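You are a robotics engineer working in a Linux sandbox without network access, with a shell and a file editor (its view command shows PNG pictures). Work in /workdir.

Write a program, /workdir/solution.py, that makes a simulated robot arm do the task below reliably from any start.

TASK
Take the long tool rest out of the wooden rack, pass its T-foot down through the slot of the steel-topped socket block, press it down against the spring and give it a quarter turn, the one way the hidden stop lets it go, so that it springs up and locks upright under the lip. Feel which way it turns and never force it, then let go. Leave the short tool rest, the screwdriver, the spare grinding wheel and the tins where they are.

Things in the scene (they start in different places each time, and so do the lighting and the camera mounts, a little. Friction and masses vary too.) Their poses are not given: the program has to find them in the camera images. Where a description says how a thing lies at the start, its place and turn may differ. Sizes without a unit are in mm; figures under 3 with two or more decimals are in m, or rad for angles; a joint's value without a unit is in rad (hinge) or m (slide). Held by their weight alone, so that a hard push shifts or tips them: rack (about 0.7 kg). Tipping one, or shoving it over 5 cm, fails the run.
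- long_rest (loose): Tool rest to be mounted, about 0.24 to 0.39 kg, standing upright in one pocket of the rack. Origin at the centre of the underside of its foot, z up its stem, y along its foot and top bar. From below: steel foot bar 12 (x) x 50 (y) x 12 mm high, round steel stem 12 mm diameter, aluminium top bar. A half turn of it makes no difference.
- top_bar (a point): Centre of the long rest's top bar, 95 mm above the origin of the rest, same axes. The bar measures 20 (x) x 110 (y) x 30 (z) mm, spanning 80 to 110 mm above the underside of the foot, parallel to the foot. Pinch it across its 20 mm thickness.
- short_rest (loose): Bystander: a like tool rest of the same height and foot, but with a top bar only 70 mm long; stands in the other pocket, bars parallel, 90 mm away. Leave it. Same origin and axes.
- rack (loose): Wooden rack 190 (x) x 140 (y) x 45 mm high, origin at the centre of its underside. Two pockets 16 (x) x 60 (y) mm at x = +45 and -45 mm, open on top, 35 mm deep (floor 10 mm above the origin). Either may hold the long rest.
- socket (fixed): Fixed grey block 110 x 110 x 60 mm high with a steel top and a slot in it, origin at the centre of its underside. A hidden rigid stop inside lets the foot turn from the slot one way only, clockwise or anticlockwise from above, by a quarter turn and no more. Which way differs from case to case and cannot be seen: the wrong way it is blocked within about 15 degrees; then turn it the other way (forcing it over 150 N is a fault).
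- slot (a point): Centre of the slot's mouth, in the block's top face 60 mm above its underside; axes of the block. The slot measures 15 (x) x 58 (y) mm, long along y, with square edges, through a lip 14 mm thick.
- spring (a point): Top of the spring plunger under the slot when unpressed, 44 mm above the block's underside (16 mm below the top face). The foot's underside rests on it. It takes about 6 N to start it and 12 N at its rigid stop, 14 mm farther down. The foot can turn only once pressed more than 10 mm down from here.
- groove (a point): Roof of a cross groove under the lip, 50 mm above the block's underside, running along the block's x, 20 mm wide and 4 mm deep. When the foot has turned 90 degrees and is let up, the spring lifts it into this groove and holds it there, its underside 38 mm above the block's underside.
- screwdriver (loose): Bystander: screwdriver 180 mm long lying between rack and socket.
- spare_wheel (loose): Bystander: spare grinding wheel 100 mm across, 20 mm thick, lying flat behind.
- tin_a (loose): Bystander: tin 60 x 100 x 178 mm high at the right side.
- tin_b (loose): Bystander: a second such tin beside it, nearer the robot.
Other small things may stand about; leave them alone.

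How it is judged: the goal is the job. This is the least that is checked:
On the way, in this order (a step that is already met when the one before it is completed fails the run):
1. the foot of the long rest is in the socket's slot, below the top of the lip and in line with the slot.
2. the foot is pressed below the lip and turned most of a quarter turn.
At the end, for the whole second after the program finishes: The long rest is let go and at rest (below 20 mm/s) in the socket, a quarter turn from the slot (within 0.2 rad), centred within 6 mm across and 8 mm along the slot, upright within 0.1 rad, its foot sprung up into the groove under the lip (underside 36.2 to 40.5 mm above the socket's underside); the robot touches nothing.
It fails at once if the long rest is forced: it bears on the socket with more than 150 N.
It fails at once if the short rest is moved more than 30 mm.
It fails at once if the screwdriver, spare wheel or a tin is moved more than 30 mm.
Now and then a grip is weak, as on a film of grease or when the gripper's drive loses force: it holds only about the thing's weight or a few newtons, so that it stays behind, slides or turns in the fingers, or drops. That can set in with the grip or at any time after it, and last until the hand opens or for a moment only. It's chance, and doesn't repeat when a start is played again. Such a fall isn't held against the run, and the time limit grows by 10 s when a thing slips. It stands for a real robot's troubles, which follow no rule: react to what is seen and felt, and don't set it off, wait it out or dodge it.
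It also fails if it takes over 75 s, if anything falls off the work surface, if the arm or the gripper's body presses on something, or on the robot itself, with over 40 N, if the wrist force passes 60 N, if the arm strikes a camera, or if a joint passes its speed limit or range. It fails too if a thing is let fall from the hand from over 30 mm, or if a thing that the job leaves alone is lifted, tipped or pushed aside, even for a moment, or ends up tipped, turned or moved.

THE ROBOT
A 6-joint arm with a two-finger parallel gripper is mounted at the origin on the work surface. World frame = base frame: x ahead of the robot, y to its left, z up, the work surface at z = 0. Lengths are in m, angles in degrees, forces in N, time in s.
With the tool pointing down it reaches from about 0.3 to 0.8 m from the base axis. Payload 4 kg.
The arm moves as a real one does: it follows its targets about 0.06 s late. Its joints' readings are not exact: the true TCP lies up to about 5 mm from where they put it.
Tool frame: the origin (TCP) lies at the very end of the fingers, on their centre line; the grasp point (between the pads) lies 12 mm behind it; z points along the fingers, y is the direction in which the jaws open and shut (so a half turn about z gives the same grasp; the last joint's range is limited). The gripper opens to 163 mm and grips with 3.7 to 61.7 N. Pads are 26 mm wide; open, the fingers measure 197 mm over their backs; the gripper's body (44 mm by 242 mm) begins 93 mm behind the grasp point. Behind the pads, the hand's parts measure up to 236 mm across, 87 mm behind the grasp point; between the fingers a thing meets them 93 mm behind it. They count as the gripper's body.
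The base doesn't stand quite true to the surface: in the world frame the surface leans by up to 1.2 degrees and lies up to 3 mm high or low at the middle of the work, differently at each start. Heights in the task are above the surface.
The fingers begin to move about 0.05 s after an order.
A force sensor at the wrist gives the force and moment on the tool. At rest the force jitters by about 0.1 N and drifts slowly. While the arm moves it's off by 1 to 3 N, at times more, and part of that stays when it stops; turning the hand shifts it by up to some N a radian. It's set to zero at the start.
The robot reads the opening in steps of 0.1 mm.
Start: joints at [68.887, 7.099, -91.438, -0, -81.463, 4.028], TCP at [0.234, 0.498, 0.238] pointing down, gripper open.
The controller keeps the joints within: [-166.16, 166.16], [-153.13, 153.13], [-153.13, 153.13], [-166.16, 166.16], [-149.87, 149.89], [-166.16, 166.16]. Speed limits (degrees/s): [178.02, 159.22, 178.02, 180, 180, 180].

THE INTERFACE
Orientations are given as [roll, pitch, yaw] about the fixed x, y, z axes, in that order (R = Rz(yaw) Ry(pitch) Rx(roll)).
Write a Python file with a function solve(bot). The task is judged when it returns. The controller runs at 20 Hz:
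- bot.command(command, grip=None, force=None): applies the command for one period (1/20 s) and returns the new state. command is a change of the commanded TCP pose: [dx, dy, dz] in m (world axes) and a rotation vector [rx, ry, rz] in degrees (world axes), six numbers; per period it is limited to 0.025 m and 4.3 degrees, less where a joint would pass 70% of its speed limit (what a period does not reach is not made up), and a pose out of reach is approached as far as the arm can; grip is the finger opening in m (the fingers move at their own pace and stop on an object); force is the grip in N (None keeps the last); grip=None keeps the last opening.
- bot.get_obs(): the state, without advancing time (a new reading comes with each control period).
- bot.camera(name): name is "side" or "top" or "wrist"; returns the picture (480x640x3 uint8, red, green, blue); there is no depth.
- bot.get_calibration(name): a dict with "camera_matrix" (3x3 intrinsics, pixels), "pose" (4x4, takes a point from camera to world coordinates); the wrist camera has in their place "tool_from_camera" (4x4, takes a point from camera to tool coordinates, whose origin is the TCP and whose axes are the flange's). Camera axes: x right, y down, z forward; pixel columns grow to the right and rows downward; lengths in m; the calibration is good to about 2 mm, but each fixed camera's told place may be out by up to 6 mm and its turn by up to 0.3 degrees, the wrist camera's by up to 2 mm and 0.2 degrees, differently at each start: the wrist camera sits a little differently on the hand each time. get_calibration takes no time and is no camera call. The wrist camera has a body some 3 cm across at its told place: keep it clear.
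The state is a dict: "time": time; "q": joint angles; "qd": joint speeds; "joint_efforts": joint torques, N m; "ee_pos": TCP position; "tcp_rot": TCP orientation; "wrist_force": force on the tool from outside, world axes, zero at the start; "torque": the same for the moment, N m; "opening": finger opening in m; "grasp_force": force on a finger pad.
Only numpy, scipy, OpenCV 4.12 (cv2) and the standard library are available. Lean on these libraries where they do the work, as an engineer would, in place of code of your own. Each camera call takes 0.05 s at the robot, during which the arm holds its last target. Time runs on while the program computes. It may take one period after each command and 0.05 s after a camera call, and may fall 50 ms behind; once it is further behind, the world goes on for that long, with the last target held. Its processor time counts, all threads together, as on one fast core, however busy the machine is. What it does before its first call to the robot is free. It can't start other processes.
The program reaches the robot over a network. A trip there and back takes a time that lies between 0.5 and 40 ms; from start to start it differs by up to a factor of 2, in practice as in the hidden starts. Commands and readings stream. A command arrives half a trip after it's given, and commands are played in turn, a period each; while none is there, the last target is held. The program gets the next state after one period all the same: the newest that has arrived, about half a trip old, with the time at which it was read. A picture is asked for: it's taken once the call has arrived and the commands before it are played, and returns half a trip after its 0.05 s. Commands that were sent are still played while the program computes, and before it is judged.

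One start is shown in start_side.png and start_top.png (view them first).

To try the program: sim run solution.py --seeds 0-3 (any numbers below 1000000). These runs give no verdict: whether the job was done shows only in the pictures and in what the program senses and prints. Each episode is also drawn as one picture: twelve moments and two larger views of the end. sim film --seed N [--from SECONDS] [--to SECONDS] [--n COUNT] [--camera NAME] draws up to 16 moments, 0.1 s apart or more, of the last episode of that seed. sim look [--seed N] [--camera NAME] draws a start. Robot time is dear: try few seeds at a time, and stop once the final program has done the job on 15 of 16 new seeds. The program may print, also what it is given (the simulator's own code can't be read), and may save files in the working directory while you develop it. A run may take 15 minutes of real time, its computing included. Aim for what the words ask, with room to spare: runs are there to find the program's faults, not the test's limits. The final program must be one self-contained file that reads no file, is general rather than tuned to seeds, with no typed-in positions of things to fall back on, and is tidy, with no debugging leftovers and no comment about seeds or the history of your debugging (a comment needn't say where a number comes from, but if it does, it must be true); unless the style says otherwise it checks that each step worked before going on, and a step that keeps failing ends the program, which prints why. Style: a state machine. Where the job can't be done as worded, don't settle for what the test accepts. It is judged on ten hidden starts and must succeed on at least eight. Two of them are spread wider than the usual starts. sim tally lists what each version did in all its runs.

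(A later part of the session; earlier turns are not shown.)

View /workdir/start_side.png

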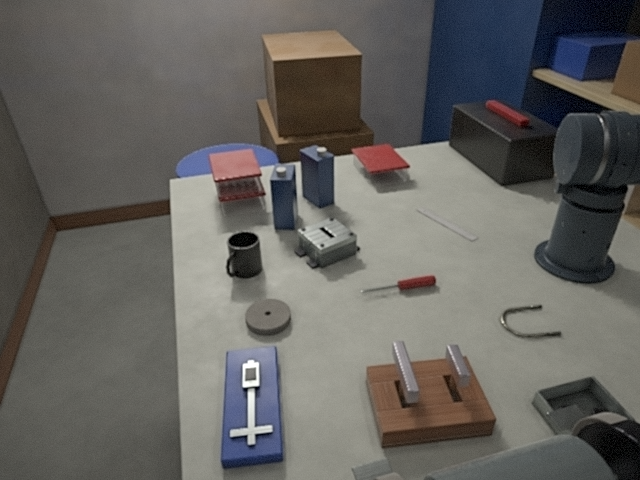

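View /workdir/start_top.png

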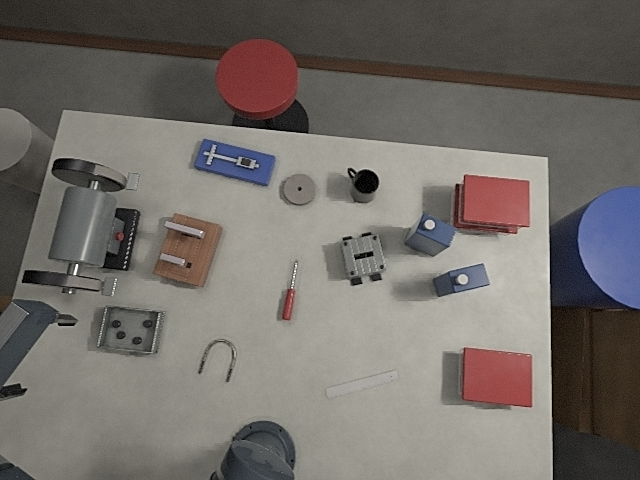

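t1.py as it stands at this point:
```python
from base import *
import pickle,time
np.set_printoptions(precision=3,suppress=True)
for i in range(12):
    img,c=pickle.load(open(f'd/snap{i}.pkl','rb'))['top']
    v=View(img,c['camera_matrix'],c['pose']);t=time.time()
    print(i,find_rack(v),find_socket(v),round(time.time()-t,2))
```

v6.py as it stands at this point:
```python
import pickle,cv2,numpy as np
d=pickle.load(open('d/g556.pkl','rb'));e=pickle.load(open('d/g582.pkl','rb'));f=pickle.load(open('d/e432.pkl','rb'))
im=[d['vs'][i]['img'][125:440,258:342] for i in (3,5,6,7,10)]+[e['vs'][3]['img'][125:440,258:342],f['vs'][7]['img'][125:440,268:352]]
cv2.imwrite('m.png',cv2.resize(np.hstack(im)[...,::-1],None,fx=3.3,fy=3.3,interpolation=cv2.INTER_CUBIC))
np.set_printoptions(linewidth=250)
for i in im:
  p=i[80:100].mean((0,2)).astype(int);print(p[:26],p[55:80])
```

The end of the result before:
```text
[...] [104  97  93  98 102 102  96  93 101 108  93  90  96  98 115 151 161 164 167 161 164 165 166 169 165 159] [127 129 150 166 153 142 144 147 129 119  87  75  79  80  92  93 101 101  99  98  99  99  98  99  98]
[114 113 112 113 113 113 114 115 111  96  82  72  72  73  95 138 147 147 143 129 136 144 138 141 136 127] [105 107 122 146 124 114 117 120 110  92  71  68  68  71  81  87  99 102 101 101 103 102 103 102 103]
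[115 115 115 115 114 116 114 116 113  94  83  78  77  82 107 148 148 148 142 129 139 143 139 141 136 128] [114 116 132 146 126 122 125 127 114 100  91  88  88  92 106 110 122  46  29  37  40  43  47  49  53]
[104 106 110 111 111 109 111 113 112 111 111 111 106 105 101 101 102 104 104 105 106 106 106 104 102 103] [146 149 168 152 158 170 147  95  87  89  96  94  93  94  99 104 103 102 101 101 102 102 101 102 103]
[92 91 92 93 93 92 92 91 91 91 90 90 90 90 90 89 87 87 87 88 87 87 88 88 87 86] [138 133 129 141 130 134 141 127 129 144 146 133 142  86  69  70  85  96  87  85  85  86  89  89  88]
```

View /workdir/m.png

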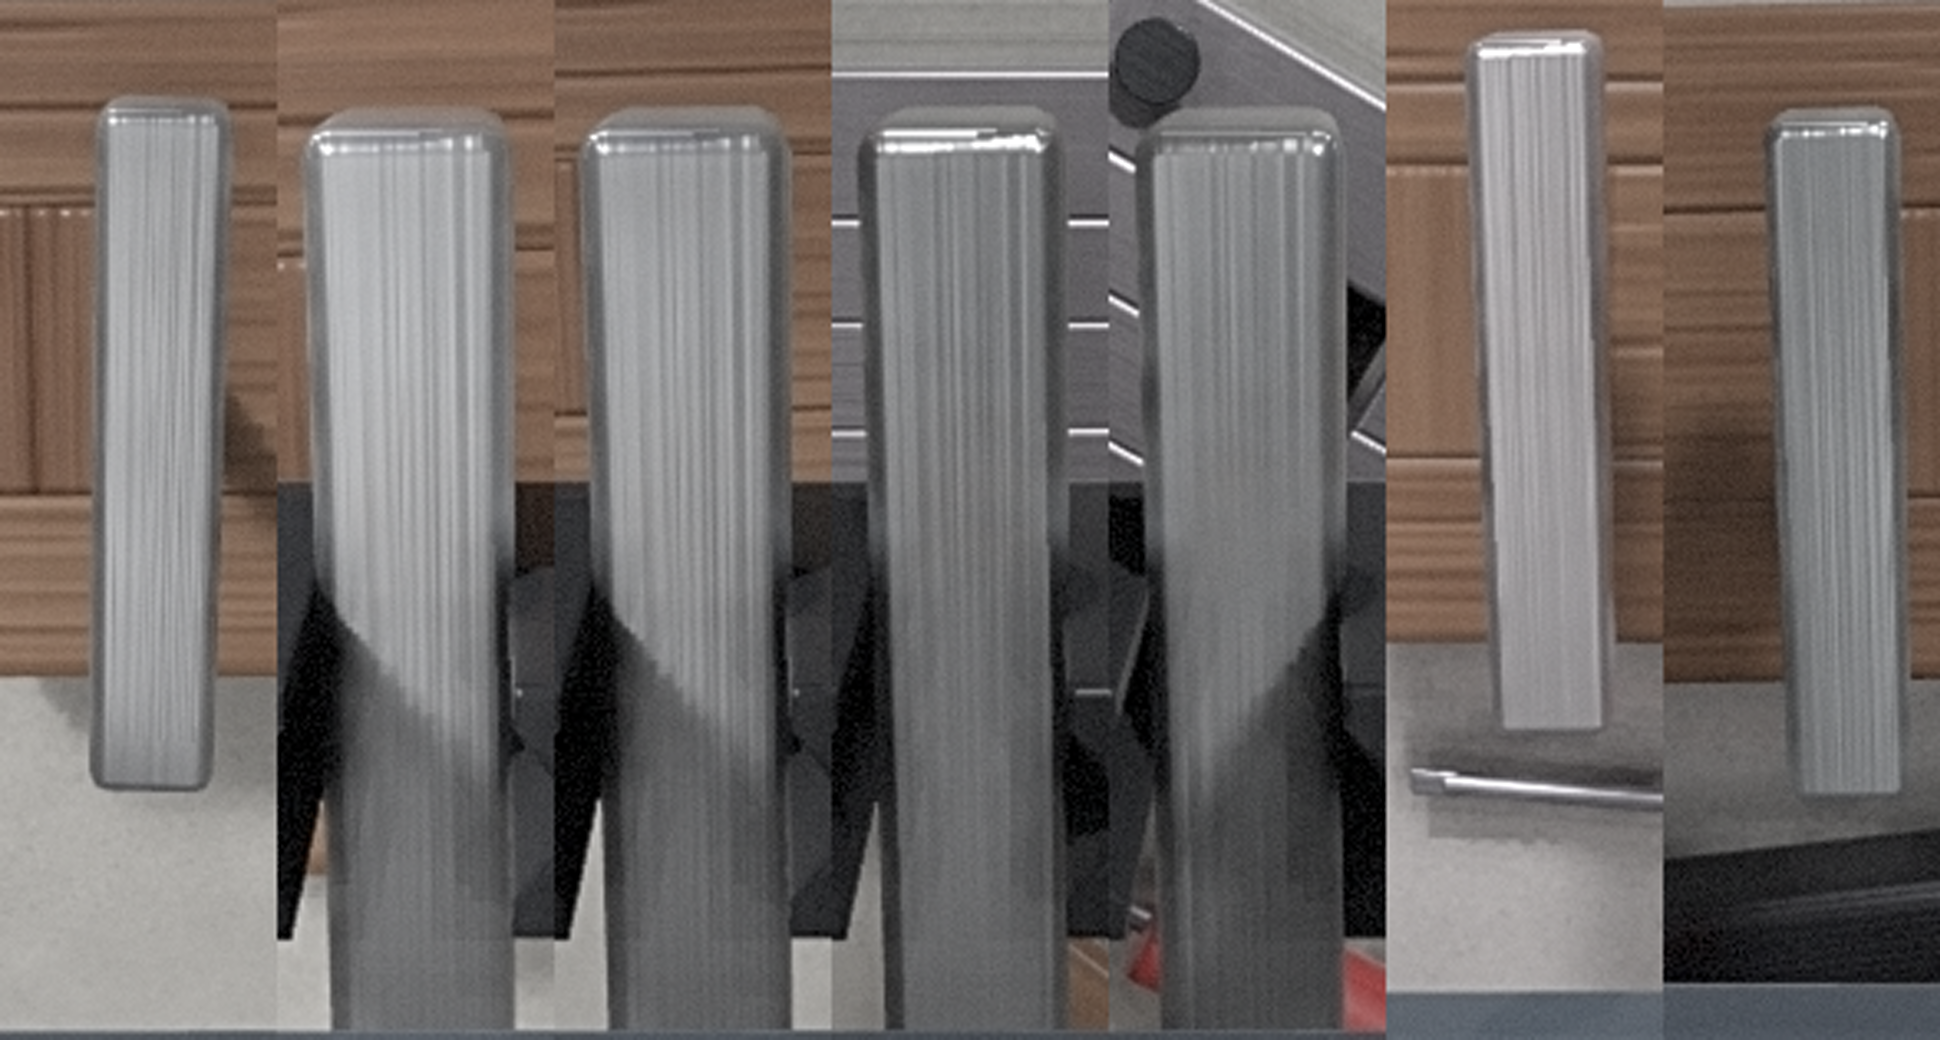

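```bash
cd /workdir; cat > solution.py <<'E'
"""Mount the long tool rest in the bayonet socket.

The top camera finds rack and socket roughly, the wrist camera measures them and watches the
grip, and the force sensor feels the rim, the spring's stop and the way the foot may turn.
Poses are 4x4 matrices in the base frame; lengths are in m, angles in degrees, forces in N.
"""
import cv2
import numpy as np
from numpy.linalg import inv, norm
from scipy.ndimage import gaussian_filter1d
from scipy.optimize import least_squares
from scipy.spatial.transform import Rotation

cv2.setNumThreads(1)

# The things.
REST_HEIGHT = 0.110
BAR_THICKNESS = 0.020
BAR_FACE = (0.0165, 0.1075)       # bright top face of the long bar, inside its rounded edges
RACK_TOP = (0.190, 0.140)
RACK_HEIGHT = 0.045
POCKET_X, POCKET_DEPTH = 0.045, 0.035
SOCKET_TOP = (0.1086, 0.1086)     # inside its bevel
SOCKET_HEIGHT = 0.060
SLOT = (0.015, 0.058)
PLUNGER_DEPTH, GROOVE_DEPTH, LIP_DEPTH, STOP_DEPTH = 0.016, 0.022, 0.026, 0.030  # foot below mouth

# The robot.
PERIOD = 0.05
WRIST_RANGE = 163.0               # usable range of the last joint, either way
ARM_OFFSET = 0.039                # sideways offset of the TCP from the first joint's plane
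WORK_CENTRE, WORK_SIZE = (0.53, 0.0), (0.64, 1.10)

# The job.
TRAVEL_HEIGHT = 0.30              # of the TCP
CARRY_HEIGHT = 0.155              # of the foot: clears the short rest even after a slide
GRASP_HEIGHT = 0.078              # of the TCP above the underside of the foot
LOOK_HEIGHT = 0.145               # likewise, when measuring the bar
GRIP_FORCE = 50.0
OPEN_WIDE, OPEN_NARROW = 0.090, 0.060
BUMP_FORCE, RIM_FORCE, STOP_FORCE = 20.0, 8.0, 18.0
BLOCK_TORQUE = 0.25               # N m
WRONG_WAY_ANGLE = 22.0            # a foot that gets this far is turning the right way
REGRIP_ANGLE = 50.0               # the foot is held under the lip here while the hand changes sides
SLOT_SEARCH = [(0, 0), (0.0018, 0), (-0.0018, 0), (0, 0.005), (0, -0.005), (0.002, 0.004),
               (-0.002, -0.004), (-0.002, 0.004), (0.002, -0.004)]
MAX_VISITS = 6


class Failure(Exception):
    """The job cannot go on."""


# ---------------------------------------------------------------- geometry

def pose(position=(0, 0, 0), yaw=0.0, tilt=(0, 0, 0)):
    """Pose turned by yaw about z and then by the rotation vector tilt."""
    T = np.eye(4)
    T[:3, :3] = (Rotation.from_rotvec(tilt, degrees=True)
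                 * Rotation.from_euler("z", yaw, degrees=True)).as_matrix()
    T[:3, 3] = position
    return T


def up(height):
    return pose((0, 0, height))


FLIP = pose(tilt=(180, 0, 0))


def apply(T, points):
    return np.asarray(points) @ T[:3, :3].T + T[:3, 3]


def wrap(angle, span=360.0):
    return (angle + span / 2) % span - span / 2


def tilt_of(T):
    """Rotation vector of the shortest turn from the vertical to the pose's z axis."""
    axis = np.cross((0, 0, 1), T[:3, 2])
    return axis / max(norm(axis), 1e-12) * np.degrees(np.arctan2(norm(axis), T[2, 2]))


def yaw_of(T):
    level = pose(tilt=-tilt_of(T)) @ T
    return np.degrees(np.arctan2(level[1, 0], level[0, 0]))


def bearing(position):
    """Angle of the first joint with the TCP at this position."""
    x, y = position[:2]
    return np.degrees(np.arctan2(y, x) + np.arcsin(ARM_OFFSET / np.hypot(x, y)))


def wrist_angle(hand):
    """Angle of the last joint in a downward hand pose."""
    return wrap(bearing(hand[:3, 3]) - yaw_of(hand @ FLIP))


def hand_over(thing, height, side):
    """Downward hand above a thing's origin, jaws across its x axis; side is +1 or -1."""
    return thing @ pose((0, 0, height), 90 * side) @ FLIP


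def raised(T, z):
    """The pose moved vertically to the height z."""
    return up(z - T[2, 3]) @ T


# ---------------------------------------------------------------- vision

class View:
    """A picture with its camera's intrinsics and pose, and the hand's pose at the time."""

    def __init__(self, image, matrix, camera, hand):
        self.image, self.matrix, self.camera, self.hand = image, matrix, camera, hand
        self.grey = np.log(cv2.cvtColor(image, cv2.COLOR_RGB2GRAY).astype(np.float32) + 20)

    def project(self, points):
        rays = apply(inv(self.camera), points) @ self.matrix.T
        return rays[..., :2] / rays[..., 2:]

    def sample(self, layer, points):
        pixels = self.project(points).astype(np.float32).reshape(len(points), -1, 2)
        values = cv2.remap(layer, pixels, None, cv2.INTER_LINEAR, borderMode=cv2.BORDER_REPLICATE)
        return values.reshape(points.shape[:-1])

    def flatten(self, layer, frame, size, scale):
        """The frame's xy plane as seen from straight above, at scale metres a pixel."""
        half = np.round(np.array(size) / scale / 2).astype(int)
        grid = np.array([[scale, 0, -scale * half[0]], [0, scale, -scale * half[1]],
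                         [0, 0, 0], [0, 0, 1]])
        homography = self.matrix @ (inv(self.camera) @ frame)[:3] @ grid
        return cv2.warpPerspective(layer, homography, tuple(2 * half + 1),
                                   flags=cv2.INTER_LINEAR | cv2.WARP_INVERSE_MAP,
                                   borderMode=cv2.BORDER_REPLICATE)

    def wood(self):
        hsv = cv2.cvtColor(cv2.GaussianBlur(self.image, (0, 0), 1), cv2.COLOR_RGB2HSV)
        return cv2.inRange(hsv, (5, 70, 20), (24, 255, 255))

    def warmth(self):
        """Log ratio of red to blue: high on wood, in light and in shade."""
        colour = np.log(self.image.astype(np.float32) + 20)
        return colour[..., 0] - colour[..., 2]


def centred(pixel, image, scale):
    """Position in the plane of a pixel of a flattened image."""
    return (np.array(pixel) - (np.array(image.shape[::-1]) - 1) / 2) * scale


def draw(size, scale, patches):
    """Template of the given size made of (centre, size, value) rectangles."""
    half = np.round(np.array(size) / scale / 2).astype(int)
    x, y = np.meshgrid(*(np.arange(-h, h + 1) * scale for h in half))
    template = np.zeros(x.shape, np.float32)
    for (cx, cy), (width, length), value in patches:
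        cover = (np.clip((width / 2 - abs(x - cx)) / scale + 0.5, 0, 1)
                 * np.clip((length / 2 - abs(y - cy)) / scale + 0.5, 0, 1))
        template += cover * (value - template)
    return cv2.GaussianBlur(template, (0, 0), 0.7)


def match(view, layer, frame, template, scale, reach, yaws):
    """Best (score, pose) of a template within reach (x, y) of the frame's origin, in its plane."""
    size = np.array(template.shape[::-1]) * scale + 2 * np.array(reach)
    found = []
    for yaw in yaws:
        turned = frame @ pose(yaw=yaw)
        scores = cv2.matchTemplate(view.flatten(layer, turned, size, scale), template,
                                   cv2.TM_CCOEFF_NORMED)
        _, score, _, pixel = cv2.minMaxLoc(scores)
        found.append((score, turned @ pose((*centred(pixel, scores, scale), 0))))
    return max(found, key=lambda item: item[0])


def spot_rack(view):
    """Rough pose of the rack's top: the patch of wood that has its size. None if there is none."""
    scale, frame = 0.002, pose((*WORK_CENTRE, RACK_HEIGHT))
    mask = cv2.morphologyEx(view.flatten(view.wood(), frame, WORK_SIZE, scale), cv2.MORPH_OPEN,
                            np.ones((3, 3)))
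    mask = cv2.morphologyEx((mask > 127).astype(np.uint8), cv2.MORPH_CLOSE,
                            cv2.getStructuringElement(cv2.MORPH_ELLIPSE, (15, 15)))
    best, least = None, 0.05
    for contour in cv2.findContours(mask, cv2.RETR_EXTERNAL, cv2.CHAIN_APPROX_SIMPLE)[0]:
        pixel, sides, yaw = cv2.minAreaRect(contour)
        misfit = abs(np.sort(sides)[::-1] * scale - RACK_TOP).sum()
        if misfit < least:
            yaw = wrap(yaw + 90 * (sides[0] < sides[1]), 180)
            best, least = frame @ pose((*centred(pixel, mask, scale), 0), yaw), misfit
    return best


def spot_socket(view, ruled_out):
    """Rough pose of the slot: a dark slot between four dark bolts. None if there is none."""
    scale = 0.0025
    bolts = [((x, y), (0.011, 0.011), -0.7) for x in (-0.044, 0.044) for y in (-0.044, 0.044)]
    template = draw(SOCKET_TOP, scale, [((0, 0), SLOT, -1)] + bolts)
    layer = cv2.morphologyEx(cv2.cvtColor(view.image, cv2.COLOR_RGB2GRAY), cv2.MORPH_OPEN,
                             np.ones((2, 2))).astype(np.float32)
    region = np.zeros(layer.shape, np.uint8)
    corners = np.array([(-1, -1, 0), (1, -1, 0), (1, 1, 0), (-1, 1, 0)]) * (*WORK_SIZE, 0) / 2
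    frame = pose((*WORK_CENTRE, SOCKET_HEIGHT))
    cv2.fillPoly(region, [view.project(apply(frame, corners)).astype(np.int32)], 1)
    for place in ruled_out:
        cv2.circle(region, view.project(place[:3, 3]).astype(int), 20, 0, -1)
    clutter = np.random.default_rng(0).uniform(0, 255, layer.shape).astype(np.float32)
    score, slot = match(view, np.where(region, layer, clutter), frame, template, scale,
                        (0.5, 0.5), range(-90, 90, 6))
    return slot if score > 0.5 else None


def outline(size, polarity, step=0.008):
    """Points on a rectangle's edges: rows of x, y, outward normal and polarity.

    Polarity is +1 where the outside is the brighter, -1 where the inside is, 0 for either."""
    rows = []
    for normal in np.array([(1, 0), (-1, 0), (0, 1), (0, -1)]):
        along = np.array((-normal[1], normal[0]))
        span = abs(along @ size) - 0.004
        count = max(3, int(span / step))
        for s in ((np.arange(count) + 0.5) / count - 0.5) * span:
            rows.append((*(normal * size / 2 + along * s), *normal, polarity))
    return np.array(rows)


class EdgeModel:
    """A flat outline that is fitted to the edges in wrist pictures."""

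    def __init__(self, *outlines):
        rows = np.vstack(outlines)
        self.points = np.pad(rows[:, :2], ((0, 0), (0, 1)))
        self.normals = np.pad(rows[:, 2:4], ((0, 0), (0, 1)))
        self.tangents = np.cross((0, 0, 1), self.normals)
        self.polarity = rows[:, 4:]

    def find_edges(self, view, layer, T, reach):
        """Pixels of the strongest edges within reach of the outline, and which are real."""
        across = np.arange(-reach, reach + 1e-6, 0.0002)
        along = np.linspace(-0.002, 0.002, 7)
        grid = (self.points[:, None, None] + across[:, None, None] * self.normals[:, None, None]
                + along[:, None] * self.tangents[:, None, None])
        slope = gaussian_filter1d(view.sample(layer, apply(T, grid)).mean(2), 2, order=1)
        strength = np.where(self.polarity, slope * self.polarity, abs(slope))
        peak = strength.argmax(1)
        real = (peak > 0) & (peak < len(across) - 1) & (strength.max(1) > 0.01)
        return view.project(apply(T, self.points + across[peak, None] * self.normals)), real

    def distances(self, view, T, pixels):
        start = view.project(apply(T, self.points))
        line = view.project(apply(T, self.points + 0.001 * self.tangents)) - start
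        off = pixels - start
        return (off[:, 0] * line[:, 1] - off[:, 1] * line[:, 0]) / norm(line, axis=1)

    def fit(self, views, layers, guess, spread, reaches):
        """Refine a pose. Returns it, the camera's xy error on the hand, and the share of the
        worst side's points that lie on edges.

        spread holds the guess's uncertainty: position, tilt (x, y), yaw, camera error (x, y)."""
        def unpack(x):
            x = x * spread
            T = guess @ pose(x[:3], x[5], (x[3], x[4], 0))
            return T, x[6:], [pose(-view.hand[:3, :2] @ x[6:]) @ T for view in views]

        def errors(x):
            return np.array([np.where(real, self.distances(view, T, pixels), 1e3)
                             for view, T, (pixels, real) in zip(views, unpack(x)[2], edges)])

        def residuals(x):
            e = errors(x).ravel()
            return np.r_[e / np.hypot(1, e / (reach * 700)), x]

        x = np.zeros(8)
        for reach in reaches:
            edges = [self.find_edges(view, layer, T, reach)
                     for view, layer, T in zip(views, layers, unpack(x)[2])]
            x = least_squares(residuals, x, method="lm", max_nfev=60, ftol=1e-3).x
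        near = (abs(errors(x)) < 2).mean(0)
        support = min(near[(self.normals == n).all(1)].mean()
                      for n in np.unique(self.normals, axis=0))
        return (*unpack(x)[:2], support)


SOCKET_EDGES = EdgeModel(outline(SLOT, 1, 0.003), outline(SOCKET_TOP, 0))
RACK_EDGES = EdgeModel(outline(RACK_TOP, -1))
BAR_EDGES = EdgeModel(outline(BAR_FACE, -1))


def measure_socket(views, guess):
    """Pose of the slot and the wrist camera's xy error, from two opposite views; or None."""
    scale = 0.001
    template = draw((0.035, 0.078), scale, [((0, 0), SLOT, -1)])
    score, guess = match(views[0], views[0].grey, guess, template, scale, (0.025, 0.025),
                         range(-10, 11, 2))
    slot, camera_error, support = SOCKET_EDGES.fit(
        views, [view.grey for view in views], guess,
        (0.004, 0.004, 0.004, 0.2, 0.2, 3, 0.002, 0.002), (0.007, 0.004, 0.002, 0.002))
    return (slot, camera_error) if score > 0.6 and support > 0.5 else None


def measure_rack(view, guess):
    """Pose of the rack's top, with its lean; or None."""
    rack, _, support = RACK_EDGES.fit(
        [view], [view.warmth()], guess, (0.01, 0.01, 0.008, 1, 1, 5, 0, 0),
        (0.02, 0.008, 0.003, 0.002))
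    return rack if support > 0.35 else None


def measure_rest(view, guess, reach, yaws, height_spread):
    """Pose of the upright long rest near a guess, from its bar's top face; or None."""
    scale, (width, length) = 0.0006, BAR_FACE
    template = draw((width + 0.006, length + 0.006), scale,
                    [((0, 0), (width + 0.004, length + 0.004), -1), ((0, 0), BAR_FACE, 1)])
    score, face = match(view, view.grey, guess @ up(REST_HEIGHT), template, scale, reach, yaws)
    face, _, support = BAR_EDGES.fit(
        [view], [view.grey], face, (0.003, 0.003, height_spread, 0, 0, 3, 0, 0),
        (0.004, 0.0025, 0.002))
    return face @ up(-REST_HEIGHT) if score > 0.3 and support > 0.5 else None


def measure_slide(before, now, held):
    """Pose of the rest in the hand, given that it was held in the earlier view; or None.

    The brush marks along the bar look narrower where it has sunk away from the camera."""
    along = np.arange(-0.025, 0.046, 0.01) * np.sign(held[0, 1])
    sinks = np.arange(-0.030, 0.030, 0.00025)

    def marks(view, sinks):
        y, z, x, dy = np.meshgrid(along, REST_HEIGHT - sinks, np.linspace(-0.009, 0.009, 61),
                                  (-0.003, -0.001, 0.001, 0.003), indexing="ij")
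        profile = view.sample(view.grey, apply(view.hand @ held, np.stack((x, y + dy, z), -1)))
        profile = profile.mean(-1)
        profile -= gaussian_filter1d(profile, 4, mode="nearest")
        return profile / (norm(profile, axis=-1, keepdims=True) + 1e-9)

    likeness = (marks(now, sinks) * marks(before, np.zeros(1))).sum(-1)
    pitches = np.arange(-20, 20.1, 0.25)
    scores = np.array([np.mean([np.interp(sinks - y * np.tan(np.radians(pitch)), sinks, band)
                                for y, band in zip(along, likeness)], 0) for pitch in pitches])
    i, j = np.unravel_index(scores.argmax(), scores.shape)
    if scores[i, j] < 0.5:
        return None
    pivot = up(REST_HEIGHT - 0.015)
    return held @ up(-sinks[j]) @ pivot @ pose(tilt=(pitches[i], 0, 0)) @ inv(pivot)


# ---------------------------------------------------------------- arm

class Arm:
    """Keeps the commanded hand pose and makes smooth, force-guarded moves."""

    def __init__(self, bot):
        self.bot = bot
        self.state = bot.get_obs()
        self.goal = self.hand
        self.camera_error = np.zeros(2)

    @property
    def hand(self):
        rotation = Rotation.from_euler("xyz", self.state["tcp_rot"], degrees=True)
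        return pose(self.state["ee_pos"], tilt=rotation.as_rotvec(degrees=True))

    @property
    def force(self):
        return np.array(self.state["wrist_force"])

    @property
    def twist(self):
        """Moment about the hand's axis."""
        return self.hand[:3, 2] @ self.state["torque"]

    def step(self, goal=None, **gripper):
        goal = self.goal if goal is None else goal
        turn = Rotation.from_matrix(goal[:3, :3] @ self.goal[:3, :3].T).as_rotvec(degrees=True)
        self.state = self.bot.command(np.r_[goal[:3, 3] - self.goal[:3, 3], turn], **gripper)
        self.goal = goal

    def settle(self):
        for count in range(20):
            self.step()
            if count >= 2 and np.abs(self.state["qd"]).max() < 0.4:
                break

    def move(self, target, speed=0.35, until=None):
        """Straight move, turning the way the last joint allows. False if until() cut it short."""
        def coordinates(hand):
            return np.r_[hand[:3, 3], bearing(hand[:3, 3]) - wrist_angle(hand),
                         tilt_of(hand @ FLIP)]

        start, change = coordinates(self.goal), coordinates(target) - coordinates(self.goal)
        cruise = max(norm(change[:3]) / speed, (abs(change[3]) + norm(change[4:])) / 78, 0.1)
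        ramp = np.hanning(9 if cruise > 0.3 else 5)[1:-1]
        progress = np.cumsum(np.convolve(np.ones(int(np.ceil(cruise / PERIOD))), ramp))
        origin, rest_force = self.goal, self.force
        for share in progress / progress[-1]:
            c = start + share * change
            self.step(pose(c[:3], c[3], c[4:]) @ FLIP)
            if until is not None and until():
                return False
            if norm(self.force - rest_force) > BUMP_FORCE:
                self.back_off(origin)
                raise Failure("the hand ran into something")
        return True

    def back_off(self, towards):
        way = towards[:3, 3] - self.goal[:3, 3]
        for _ in range(4):
            self.step(pose(way / max(norm(way), 0.03) * 0.008) @ self.goal)

    def set_fingers(self, opening):
        """Move the fingers and wait until they stand still."""
        for count in range(30):
            last = self.state["opening"]
            self.step(grip=opening, force=GRIP_FORCE)
            if count >= 4 and abs(self.state["opening"] - last) < 0.00015:
                break

    def look(self, name="wrist"):
        self.settle()
        image, calibration = self.bot.camera(name), self.bot.get_calibration(name)
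        self.state = self.bot.get_obs()
        if name == "wrist":
            camera = self.hand @ pose((*self.camera_error, 0)) @ calibration["tool_from_camera"]
        else:
            camera = np.array(calibration["pose"])
        return View(image, np.array(calibration["camera_matrix"]), camera, self.hand)


# ---------------------------------------------------------------- the job

class Job:
    """State machine: each state is a method that does a step, checks it and returns the next."""

    def __init__(self, bot):
        self.arm = Arm(bot)
        self.rack = self.slot = None      # poses of the rack's top and of the slot's mouth
        self.false_sockets = []
        self.rest = None                  # pose in which the rest was last seen standing
        self.side = None                  # which of the two like grasps is used at the socket
        self.held = None                  # pose of the rest in the hand
        self.grip = None                  # view and in-hand pose just after the fingers closed
        self.free_force = None            # wrist force before the foot is pressed
        self.way = None                   # +1 anticlockwise, -1 clockwise, once it is known
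        self.misses = 0
        self.seated = False

    def run(self):
        state, visits = self.survey, {}
        while state is not None:
            name = state.__name__
            visits[name] = visits.get(name, 0) + 1
            if visits[name] > (len(SLOT_SEARCH) if name == "insert" else MAX_VISITS):
                raise Failure(f"step '{name}' keeps failing")
            state = state()

    def report(self, text):
        print(f"{self.arm.state['time']:5.1f} s: {text}")

    # ---- what is known about the rest in the hand

    def foot(self):
        """Pose of the held rest in the slot's frame."""
        return inv(self.slot) @ self.arm.hand @ self.held

    def turned(self):
        return wrap(yaw_of(self.foot()) + 20 * -(self.way or 0), 180) + 20 * (self.way or 0)

    def hand_for(self, position, angle=0.0):
        """Hand pose that puts the held rest at a position and angle in the slot's frame."""
        half_turns = round((yaw_of(self.foot()) - self.turned()) / 180)
        return self.slot @ pose(position, angle + 180 * half_turns) @ inv(self.held)

    def pinched(self):
        return abs(self.arm.state["opening"] - BAR_THICKNESS) < 0.002

    def grip_fails(self):
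        return not self.pinched() or self.arm.state["grasp_force"] < GRIP_FORCE / 3

    def slipped(self):
        """Look at the bar in the fingers, update its pose there and tell if it has moved."""
        view, first = self.grip
        held = measure_slide(view, self.arm.look(), first)
        if held is None:
            self.report("the bar is no longer where it was gripped")
            return True
        shift = inv(first) @ held
        if abs(shift[2, 3]) < 0.0012 and norm(tilt_of(shift)) < 1.2:
            return False
        self.report(f"the rest slid {-shift[2, 3] * 1000:.0f} mm and swung "
                    f"{norm(tilt_of(shift)):.0f} degrees in the fingers")
        self.held = held
        return True

    def pinch(self, side):
        """Lower the open hand onto the bar of the standing rest and close it."""
        arm = self.arm
        arm.move(hand_over(self.rest, LOOK_HEIGHT, side))
        arm.move(hand_over(self.rest, GRASP_HEIGHT, side), 0.12)
        arm.settle()
        arm.set_fingers(0.0)
        view = arm.look()
        along, _, depth = (inv(view.hand) @ self.rest)[:3, 3]
        self.held = pose((along, 0, depth)) @ inv(hand_over(np.eye(4), 0, side))
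        self.grip = view, self.held
        return self.pinched()

    def let_go(self, opening):
        self.arm.set_fingers(opening)
        if self.arm.state["opening"] < opening - 0.01:
            raise Failure("the fingers do not open")
        self.arm.move(self.arm.goal @ up(GRASP_HEIGHT - LOOK_HEIGHT), 0.2)

    def travel(self, target):
        """Go up clear of everything, across, and down to the target."""
        arm = self.arm
        height = max(target[2, 3], arm.goal[2, 3], 0.23)
        if arm.goal[2, 3] < height - 0.001:
            arm.move(raised(arm.goal, height))
        arm.move(raised(target, height))
        if target[2, 3] < height - 0.001:
            arm.move(target)

    # ---- states

    def survey(self):
        """Find rack and socket from above."""
        arm = self.arm
        view = arm.look("top")
        self.rack, self.slot = spot_rack(view), spot_socket(view, self.false_sockets)
        if self.rack is None or self.slot is None:
            self.report("rack or socket not seen")
            return self.survey
        arm.step(grip=OPEN_WIDE)
        arm.move(raised(arm.goal, TRAVEL_HEIGHT))
        return self.locate_slot

    def locate_slot(self):
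        """Look at the slot with the hand turned both ways, which cancels the camera's error."""
        arm = self.arm
        angles = {side: abs(wrist_angle(hand_over(self.slot, 0, side))) for side in (-1, 1)}
        self.side = 1 if angles[1] + 90 < WRIST_RANGE else -1
        other = self.slot @ pose(yaw=np.clip(0, *(wrist_angle(hand_over(self.slot, 0, -self.side))
                                                  + np.array((-1, 1)) * WRIST_RANGE)))
        self.travel(hand_over(other, 0.10, -self.side))
        views = [arm.look()]
        arm.move(hand_over(self.slot, 0.10, self.side))
        views.append(arm.look())
        found = measure_socket(views, self.slot)
        if found is None:
            self.report("no slot where the top camera suggested one")
            self.false_sockets.append(self.slot)
            arm.move(raised(arm.goal, TRAVEL_HEIGHT))
            self.slot = spot_socket(self.overview, self.false_sockets)
            return self.locate_slot
        self.slot, error = found
        arm.camera_error += error
        return self.locate_rest

    def rack_side(self, thing):
        return self.side if abs(wrist_angle(hand_over(thing, 0, self.side))) < 150 else -self.side

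    def locate_rest(self):
        """Measure the rack, which also gives the surface's lean, and then the longer bar."""
        arm = self.arm
        self.travel(hand_over(self.rack, 0.185, self.rack_side(self.rack)))
        view = arm.look()
        rack = measure_rack(view, self.rack)
        if rack is None:
            self.report("the rack's edges were not found")
            return self.locate_rest
        self.rack = rack
        self.slot = pose(self.slot[:3, 3], yaw_of(self.slot), tilt_of(rack))
        wood = view.wood()
        pocket = min((rack @ pose((x, 0, -POCKET_DEPTH)) for x in (-POCKET_X, POCKET_X)),
                     key=lambda p: view.flatten(wood, p @ up(REST_HEIGHT), (0.008, 0.11), 0.001).mean())
        arm.step(grip=OPEN_NARROW)
        arm.move(hand_over(pocket, LOOK_HEIGHT, self.rack_side(rack)))
        self.rest = measure_rest(arm.look(), pocket, (0.012, 0.010), range(-6, 7, 2), 0.001)
        if self.rest is None:
            self.report("the long bar was not found in the rack")
            arm.step(grip=OPEN_WIDE)
            return self.locate_rest
        return self.take

    def take(self):
        """Pinch the bar and draw the rest out, checking that it comes along."""
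        arm = self.arm
        if self.pinch(self.rack_side(self.rack)):
            start = arm.goal
            for height, speed in ((0.020, 0.08), (CARRY_HEIGHT - 0.010, 0.2)):
                if not arm.move(start @ up(-height), speed, self.grip_fails) or self.slipped():
                    break
            else:
                return self.carry
            self.report("weak grip: setting the rest back")
            self.set_down(self.rest)
        self.let_go(OPEN_WIDE)
        return self.locate_rest

    def set_down(self, place):
        arm = self.arm
        target, free = place @ inv(self.held), arm.force[2]

        def touched():
            return arm.force[2] - free > RIM_FORCE

        if arm.goal[2, 3] > target[2, 3] + 0.01:
            arm.move(target @ up(-0.008), 0.1, touched)
        if not touched():
            arm.move(target, 0.02, touched)

    def carry(self):
        """Bring the rest over the slot."""
        arm = self.arm
        above = hand_over(self.slot, CARRY_HEIGHT - SOCKET_HEIGHT + GRASP_HEIGHT, self.side)
        if not arm.move(above, 0.3, lambda: not self.pinched()):
            raise Failure("the rest was dropped")
        self.slipped()
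        return self.insert

    def insert(self):
        """Lower the foot into the slot; if it lands on the rim, lift it and try beside."""
        arm = self.arm
        x, y = SLOT_SEARCH[self.misses % len(SLOT_SEARCH)]
        arm.move(self.hand_for((x, y, 0.016)), 0.2)
        self.slipped()
        if not self.pinched():
            raise Failure("the rest was dropped")
        self.free_force = arm.force
        self.lower((x, y), -PLUNGER_DEPTH + 0.005, RIM_FORCE)
        slipped = self.slipped()
        if self.foot()[2, 3] > -0.007:
            self.report("the foot is on the rim")
            self.misses += 1
            return self.insert
        self.offset = x, y
        return self.release if slipped else self.press

    def lower(self, place, depth, limit):
        """Lower the foot slowly at a place, steering it straight. True if the force hit the limit."""
        arm, angle = self.arm, self.turned() * abs(self.way or 0)
        start = (inv(self.slot) @ arm.goal @ self.held)[:3, 3]
        aim = start.copy()
        for _ in range(200):
            push = arm.force[2] - self.free_force[2]
            foot = self.foot()[:3, 3]
            if push > limit:
                return True
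            if foot[2] < depth or aim[2] < depth - 0.008:
                break
            aim[:2] += np.clip(0.15 * (place - foot[:2]), -0.0004, 0.0004)
            aim[:2] = np.clip(aim[:2], np.subtract(place, 0.003), np.add(place, 0.003))
            aim[2] -= (0.016 if push < 10 else 0.008) * PERIOD
            arm.step(self.hand_for(aim, angle))
        return False

    def press(self):
        """Press the foot down against the spring until its stop is felt."""
        felt = self.lower(self.offset, -STOP_DEPTH - 0.008, STOP_FORCE)
        if felt:
            self.arm.step(self.hand_for((*self.offset, self.foot()[2, 3] + 0.001),
                                        self.turned() * abs(self.way or 0)))
        slipped = self.slipped()
        depth = self.foot()[2, 3]
        if not felt or slipped or depth > -STOP_DEPTH + 0.008:
            self.report("the foot did not go down to the spring's stop")
            return self.release
        self.report(f"stop at {depth*1000:.1f}")
        self.slot = self.slot @ up(depth + STOP_DEPTH)
        return self.turn

    def twist_to(self, angle):
        """Turn the pressed foot. False if it is blocked or forces the fingers apart first."""
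        arm = self.arm
        aim = yaw_of(inv(self.slot) @ arm.goal @ self.held) - yaw_of(self.foot())
        aim = self.turned() + wrap(aim)
        way, free = np.sign(angle - aim), arm.twist
        while aim != angle:
            careful = abs(aim) < WRONG_WAY_ANGLE or abs(aim) > 80
            aim += np.clip(angle - aim, *np.array((-1, 1)) * (18 if careful else 45) * PERIOD)
            arm.step(self.hand_for((*self.offset, -STOP_DEPTH + 0.001), aim))
            if (way * (arm.twist - free) > BLOCK_TORQUE or not self.pinched()
                    or norm(arm.force[:2] - self.free_force[:2]) > BUMP_FORCE):
                arm.step(self.hand_for((*self.offset, -STOP_DEPTH + 0.001), self.turned() - way))
                return False
        return True

    def turn(self):
        """Feel which way the foot goes, and turn it as far as the wrist allows."""
        arm = self.arm

        def room(way):
            return WRIST_RANGE + way * (arm.state["q"][5] + self.turned())

        if self.way is None:
            for way in sorted((1, -1), key=room, reverse=True):
                if self.twist_to(way * WRONG_WAY_ANGLE):
                    self.way = way
                    self.report("it turns " + ("anticlockwise" if way > 0 else "clockwise"))
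                    break
                self.report(f"blocked at {self.turned():.0f} degrees")
                arm.move(self.hand_for((*self.offset, -STOP_DEPTH + 0.001)))
                arm.settle()
            else:
                return self.release
        self.twist_to(self.way * (90 if room(self.way) >= 90 else REGRIP_ANGLE))
        arm.settle()
        return self.let_up

    def let_up(self):
        """Let the spring lift the foot, and feel whether it rises past the lip into the groove."""
        arm, angle = self.arm, self.turned()
        square = abs(angle) > 85
        top = -(GROOVE_DEPTH if square else LIP_DEPTH) - 0.001
        for aim in np.arange(-STOP_DEPTH + 0.002, top + 0.004, 0.0005):
            arm.step(self.hand_for((*self.offset, aim), angle))
            if self.foot()[2, 3] > top - 0.001 or arm.force[2] - self.free_force[2] < -4:
                break
        arm.step(self.hand_for((*self.offset, top), angle))
        self.slipped()
        self.report(f"up at {self.foot()[2,3]*1000:.1f} angle {self.turned():.1f}")
        self.seated = square and self.pinched() and self.foot()[2, 3] > -LIP_DEPTH + 0.0015
        return self.release

    def release(self):
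        """Let go of the rest in the socket."""
        self.let_go(OPEN_WIDE)
        return self.inspect

    def inspect(self):
        """See how the rest stands in the socket: done, or to be gripped again."""
        arm, angle = self.arm, self.turned()
        depth = (GROOVE_DEPTH if abs(angle) > 81 else
                 LIP_DEPTH if abs(angle) > WRONG_WAY_ANGLE else PLUNGER_DEPTH)
        guess = self.slot @ pose((0, 0, -depth), angle)
        rest = measure_rest(arm.look(), guess, (0.025, 0.015), range(-30, 31, 2), 0.003)
        if rest is None:
            self.report("the bar was not found above the socket")
            return self.inspect
        seen = inv(self.slot) @ rest
        angle += yaw_of(inv(guess) @ rest)
        self.report(f"seen {seen[:3,3].round(4)*1000} {angle:.1f}")
        if self.seated and abs(abs(angle) - 90) < 6 and norm(seen[:2, 3]) < 0.006:
            self.report("the rest is locked in the socket")
            return None
        self.seated = False
        self.rest = rest
        self.angle = angle
        return self.regrip

    def regrip(self):
        """Pinch the bar again, from the side that leaves the wrist most room to turn."""
        def worst_angle(side):
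            wrist = wrist_angle(hand_over(self.rest, 0, side))
            ends = [self.way] if self.way else [1, -1]
            return max(abs(wrist), *(abs(wrist - (90 * way - self.angle)) for way in ends))

        if not self.pinch(min((1, -1), key=worst_angle)):
            return self.release
        self.free_force = self.arm.force
        return self.press


def solve(bot):
    job = Job(bot)
    try:
        job.run()
    except Failure as failure:
        job.report(f"giving up: {failure}")
E
cat > t2.py <<'E'
from solution import *
import pickle,glob,time
np.set_printoptions(precision=2,suppress=True,linewidth=200)
def sh(T):return None if T is None else (T[:3,3]*1000,round(float(yaw_of(T)),2),tilt_of(T)[:2])
for i in range(12):
    img,c=pickle.load(open(f'd/snap{i}.pkl','rb'))['top']
    v=View(img,c['camera_matrix'],c['pose'],None);t=time.time()
    print(i,sh(spot_rack(v)),sh(spot_socket(v,[])),round(time.time()-t,2))
for f in sorted(glob.glob('d/e*.pkl')):
    d=pickle.load(open(f,'rb'));V=[View(v['img'],v['K'],v['T'],v['tool']) for v in d['vs']]
    for idx in([0,4],[1,3]):
        t=time.time();S,c=measure_socket([V[i] for i in idx],pose([*d['sp'],.06],d['sa']));print(sh(S),c*1000,time.time()-t)
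    for i in (5,6,7):
        R=measure_rack(V[i],pose([*d['rp'],.045],d['ra']));print('rack',sh(R))
        if i==5:R0=R
        for s in(1,-1):
            B=measure_rest(V[i],R0@pose((s*.045,0,-.035)),(.012,.01),range(-6,7,2),.01);print('  ',s,None if B is None else sh(inv(R0)@B))
d=pickle.load(open('d/g556.pkl','rb'));V=[View(v['img'],v['K'],v['T'],v['tool']) for v in d['vs']]
held=pose((0,0,.075))@inv(hand_over(np.eye(4),0,-1))
for i in range(3,len(V)):
    t=time.time();h=measure_slide(V[5],V[i],held);print(d['vs'][i]['tag'],None if h is None else sh(inv(held)@h),time.time()-t)
E
python3 t2.py
```

```text
0 (array([ 521.51, -252.19,   45.  ]), -1.64, array([0., 0.])) (array([616.88, 109.09,  60.  ]), -24.0, array([0., 0.])) 0.17
1 (array([613.12, 335.06,  45.  ]), -1.74, array([0., 0.])) (array([ 458.71, -330.72,   60.  ]), 18.0, array([0., 0.])) 0.14
2 (array([ 656., -164.,   45.]), 0.0, array([0., 0.])) (array([480.18, 105.56,  60.  ]), -18.0, array([0., 0.])) 0.14
3 (array([504.56,  96.19,  45.  ]), -37.18, array([0., 0.])) (array([ 552.22, -163.57,   60.  ]), 6.0, array([0., 0.])) 0.13
4 (array([ 504.63, -105.88,   45.  ]), -6.15, array([0., 0.])) (array([579.85, 307.13,  60.  ]), -18.0, array([0., 0.])) 0.14
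5 (array([544.69, 330.99,  45.  ]), -6.2, array([0., 0.])) (array([ 430.4 , -167.96,   60.  ]), -12.0, array([0., 0.])) 0.13
6 (array([ 494., -258.,   45.]), 0.0, array([0., 0.])) (array([435.37, 128.09,  60.  ]), -6.0, array([0., 0.])) 0.14
7 (array([499.93, 152.97,  45.  ]), 21.04, array([0., 0.])) (array([483.14, -64.16,  60.  ]), -12.0, array([0., 0.])) 0.14
8 (array([ 503.91, -191.79,   45.  ]), -23.72, array([0., 0.])) (array([531.61, 232.92,  60.  ]), 12.0, array([0., 0.])) 0.14
9 (array([513.84, 232.21,  45.  ]), 4.18, array([0., 0.])) (array([ 438.8, -244.3,   60. ]), 12.0, array([0., 0.])) 0.14
10 (array([ 614.66, -172.43,   45.  ]), 20.14, array([0., 0.])) (array([638.46, 188.19,  60.  ]), -18.0, array([0., 0.])) 0.15
11 (array([ 514.42, -209.72,   45.  ]), -27.0, array([0., 0.])) (array([556.27, 188.08,  60.  ]), -24.0, array([0., 0.])) 0.15
(array([ 432.09, -160.85,   57.44]), -9.43, array([ 0.03, -0.03])) [-1.75 -0.52] 0.09742188453674316
(array([ 431.66, -160.35,   57.73]), -9.52, array([ 0.07, -0.02])) [-1.8 -0.4] 0.08101582527160645
rack (array([537.78, 335.68,  48.84]), -5.6, array([0.83, 0.18]))
   1 None
   -1 (array([-44.4 ,  -0.66, -31.76]), 0.49, array([0., 0.]))
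rack (array([538.03, 335.49,  49.27]), -5.7, array([0.73, 0.17]))
   1 None
   -1 (array([-45.53,   1.86, -36.66]), 0.79, array([0., 0.]))
rack (array([538.12, 335.58,  48.63]), -5.54, array([1.07, 0.39]))
   1 None
   -1 (array([-44.59,  -1.15, -31.2 ]), 0.28, array([0., 0.]))
(array([ 555.99, -152.5 ,   56.2 ]), 4.34, array([-0.05, -0.03])) [-0.01  0.29] 0.07887458801269531
(array([ 555.42, -152.26,   55.81]), 4.35, array([-0.04, -0.02])) [-0.06  0.42] 0.07610297203063965
rack (array([503.75, 103.73,  41.03]), -36.36, array([ 0.11, -0.8 ]))
   1 (array([ 46.18,   1.25, -39.  ]), -1.63, array([-0., -0.]))
   -1 None
rack (array([503.82, 103.43,  41.11]), -36.36, array([ 0.4 , -0.78]))
   1 (array([ 45.79,   1.02, -38.01]), -1.53, array([-0., -0.]))
   -1 None
rack (array([504.19, 103.37,  41.25]), -36.41, array([ 0.36, -0.72]))
   1 (array([ 46.44,   0.37, -36.52]), -1.7, array([-0., -0.]))
   -1 None
(array([580.5 , 313.68,  59.09]), -18.45, array([0.11, 0.1 ])) [-0.28  0.17] 0.08817839622497559
(array([579.98, 313.46,  58.39]), -18.4, array([0.11, 0.09])) [-0.13  0.16] 0.08350491523742676
rack (array([ 507.44, -105.12,   45.19]), -5.53, array([0.2 , 0.76]))
   1 (array([ 46.98,  -1.31, -39.5 ]), 1.12, array([ 0., -0.]))
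   -1 None
rack (array([ 507.41, -105.75,   45.5 ]), -5.58, array([0.2 , 0.66]))
   1 (array([ 46.43,  -1.95, -38.33]), 1.16, array([ 0., -0.]))
   -1 None
rack (array([ 507.45, -104.94,   45.19]), -5.67, array([0.05, 0.54]))
   1 (array([ 46.49,  -2.88, -35.97]), 1.46, array([ 0., -0.]))
   -1 (array([-44.21,  -2.05, -32.94]), -0.82, array([ 0., -0.]))
Traceback (most recent call last):
  File "/workdir/t2.py", line 21, in <module>
    t=time.time();h=measure_slide(V[5],V[i],held);print(d['vs'][i]['tag'],None if h is None else sh(inv(held)@h),time.time()-t)
                    ~~~~~~~~~~~~~^^^^^^^^^^^^^^^^
  File "/workdir/solution.py", line 339, in measure_slide
    likeness = (marks(now, sinks) * marks(before, np.zeros(1))).sum(-1)
                ~~~~~^^^^^^^^^^^^
  File "/workdir/solution.py", line 334, in marks
    profile = view.sample(view.grey, apply(view.hand @ held, np.stack((x, y + dy, z), -1)))
  File "/workdir/solution.py", line 127, in sample
    values = cv2.remap(layer, pixels, None, cv2.INTER_LINEAR, borderMode=cv2.BORDER_REPLICATE)
cv2.error: OpenCV(4.12.0) /io/opencv/modules/imgproc/src/imgwarp.cpp:1713: error: (-215:Assertion failed) dst.cols < SHRT_MAX && dst.rows < SHRT_MAX && src.cols < SHRT_MAX && src.rows < SHRT_MAX in function 'remap'
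```

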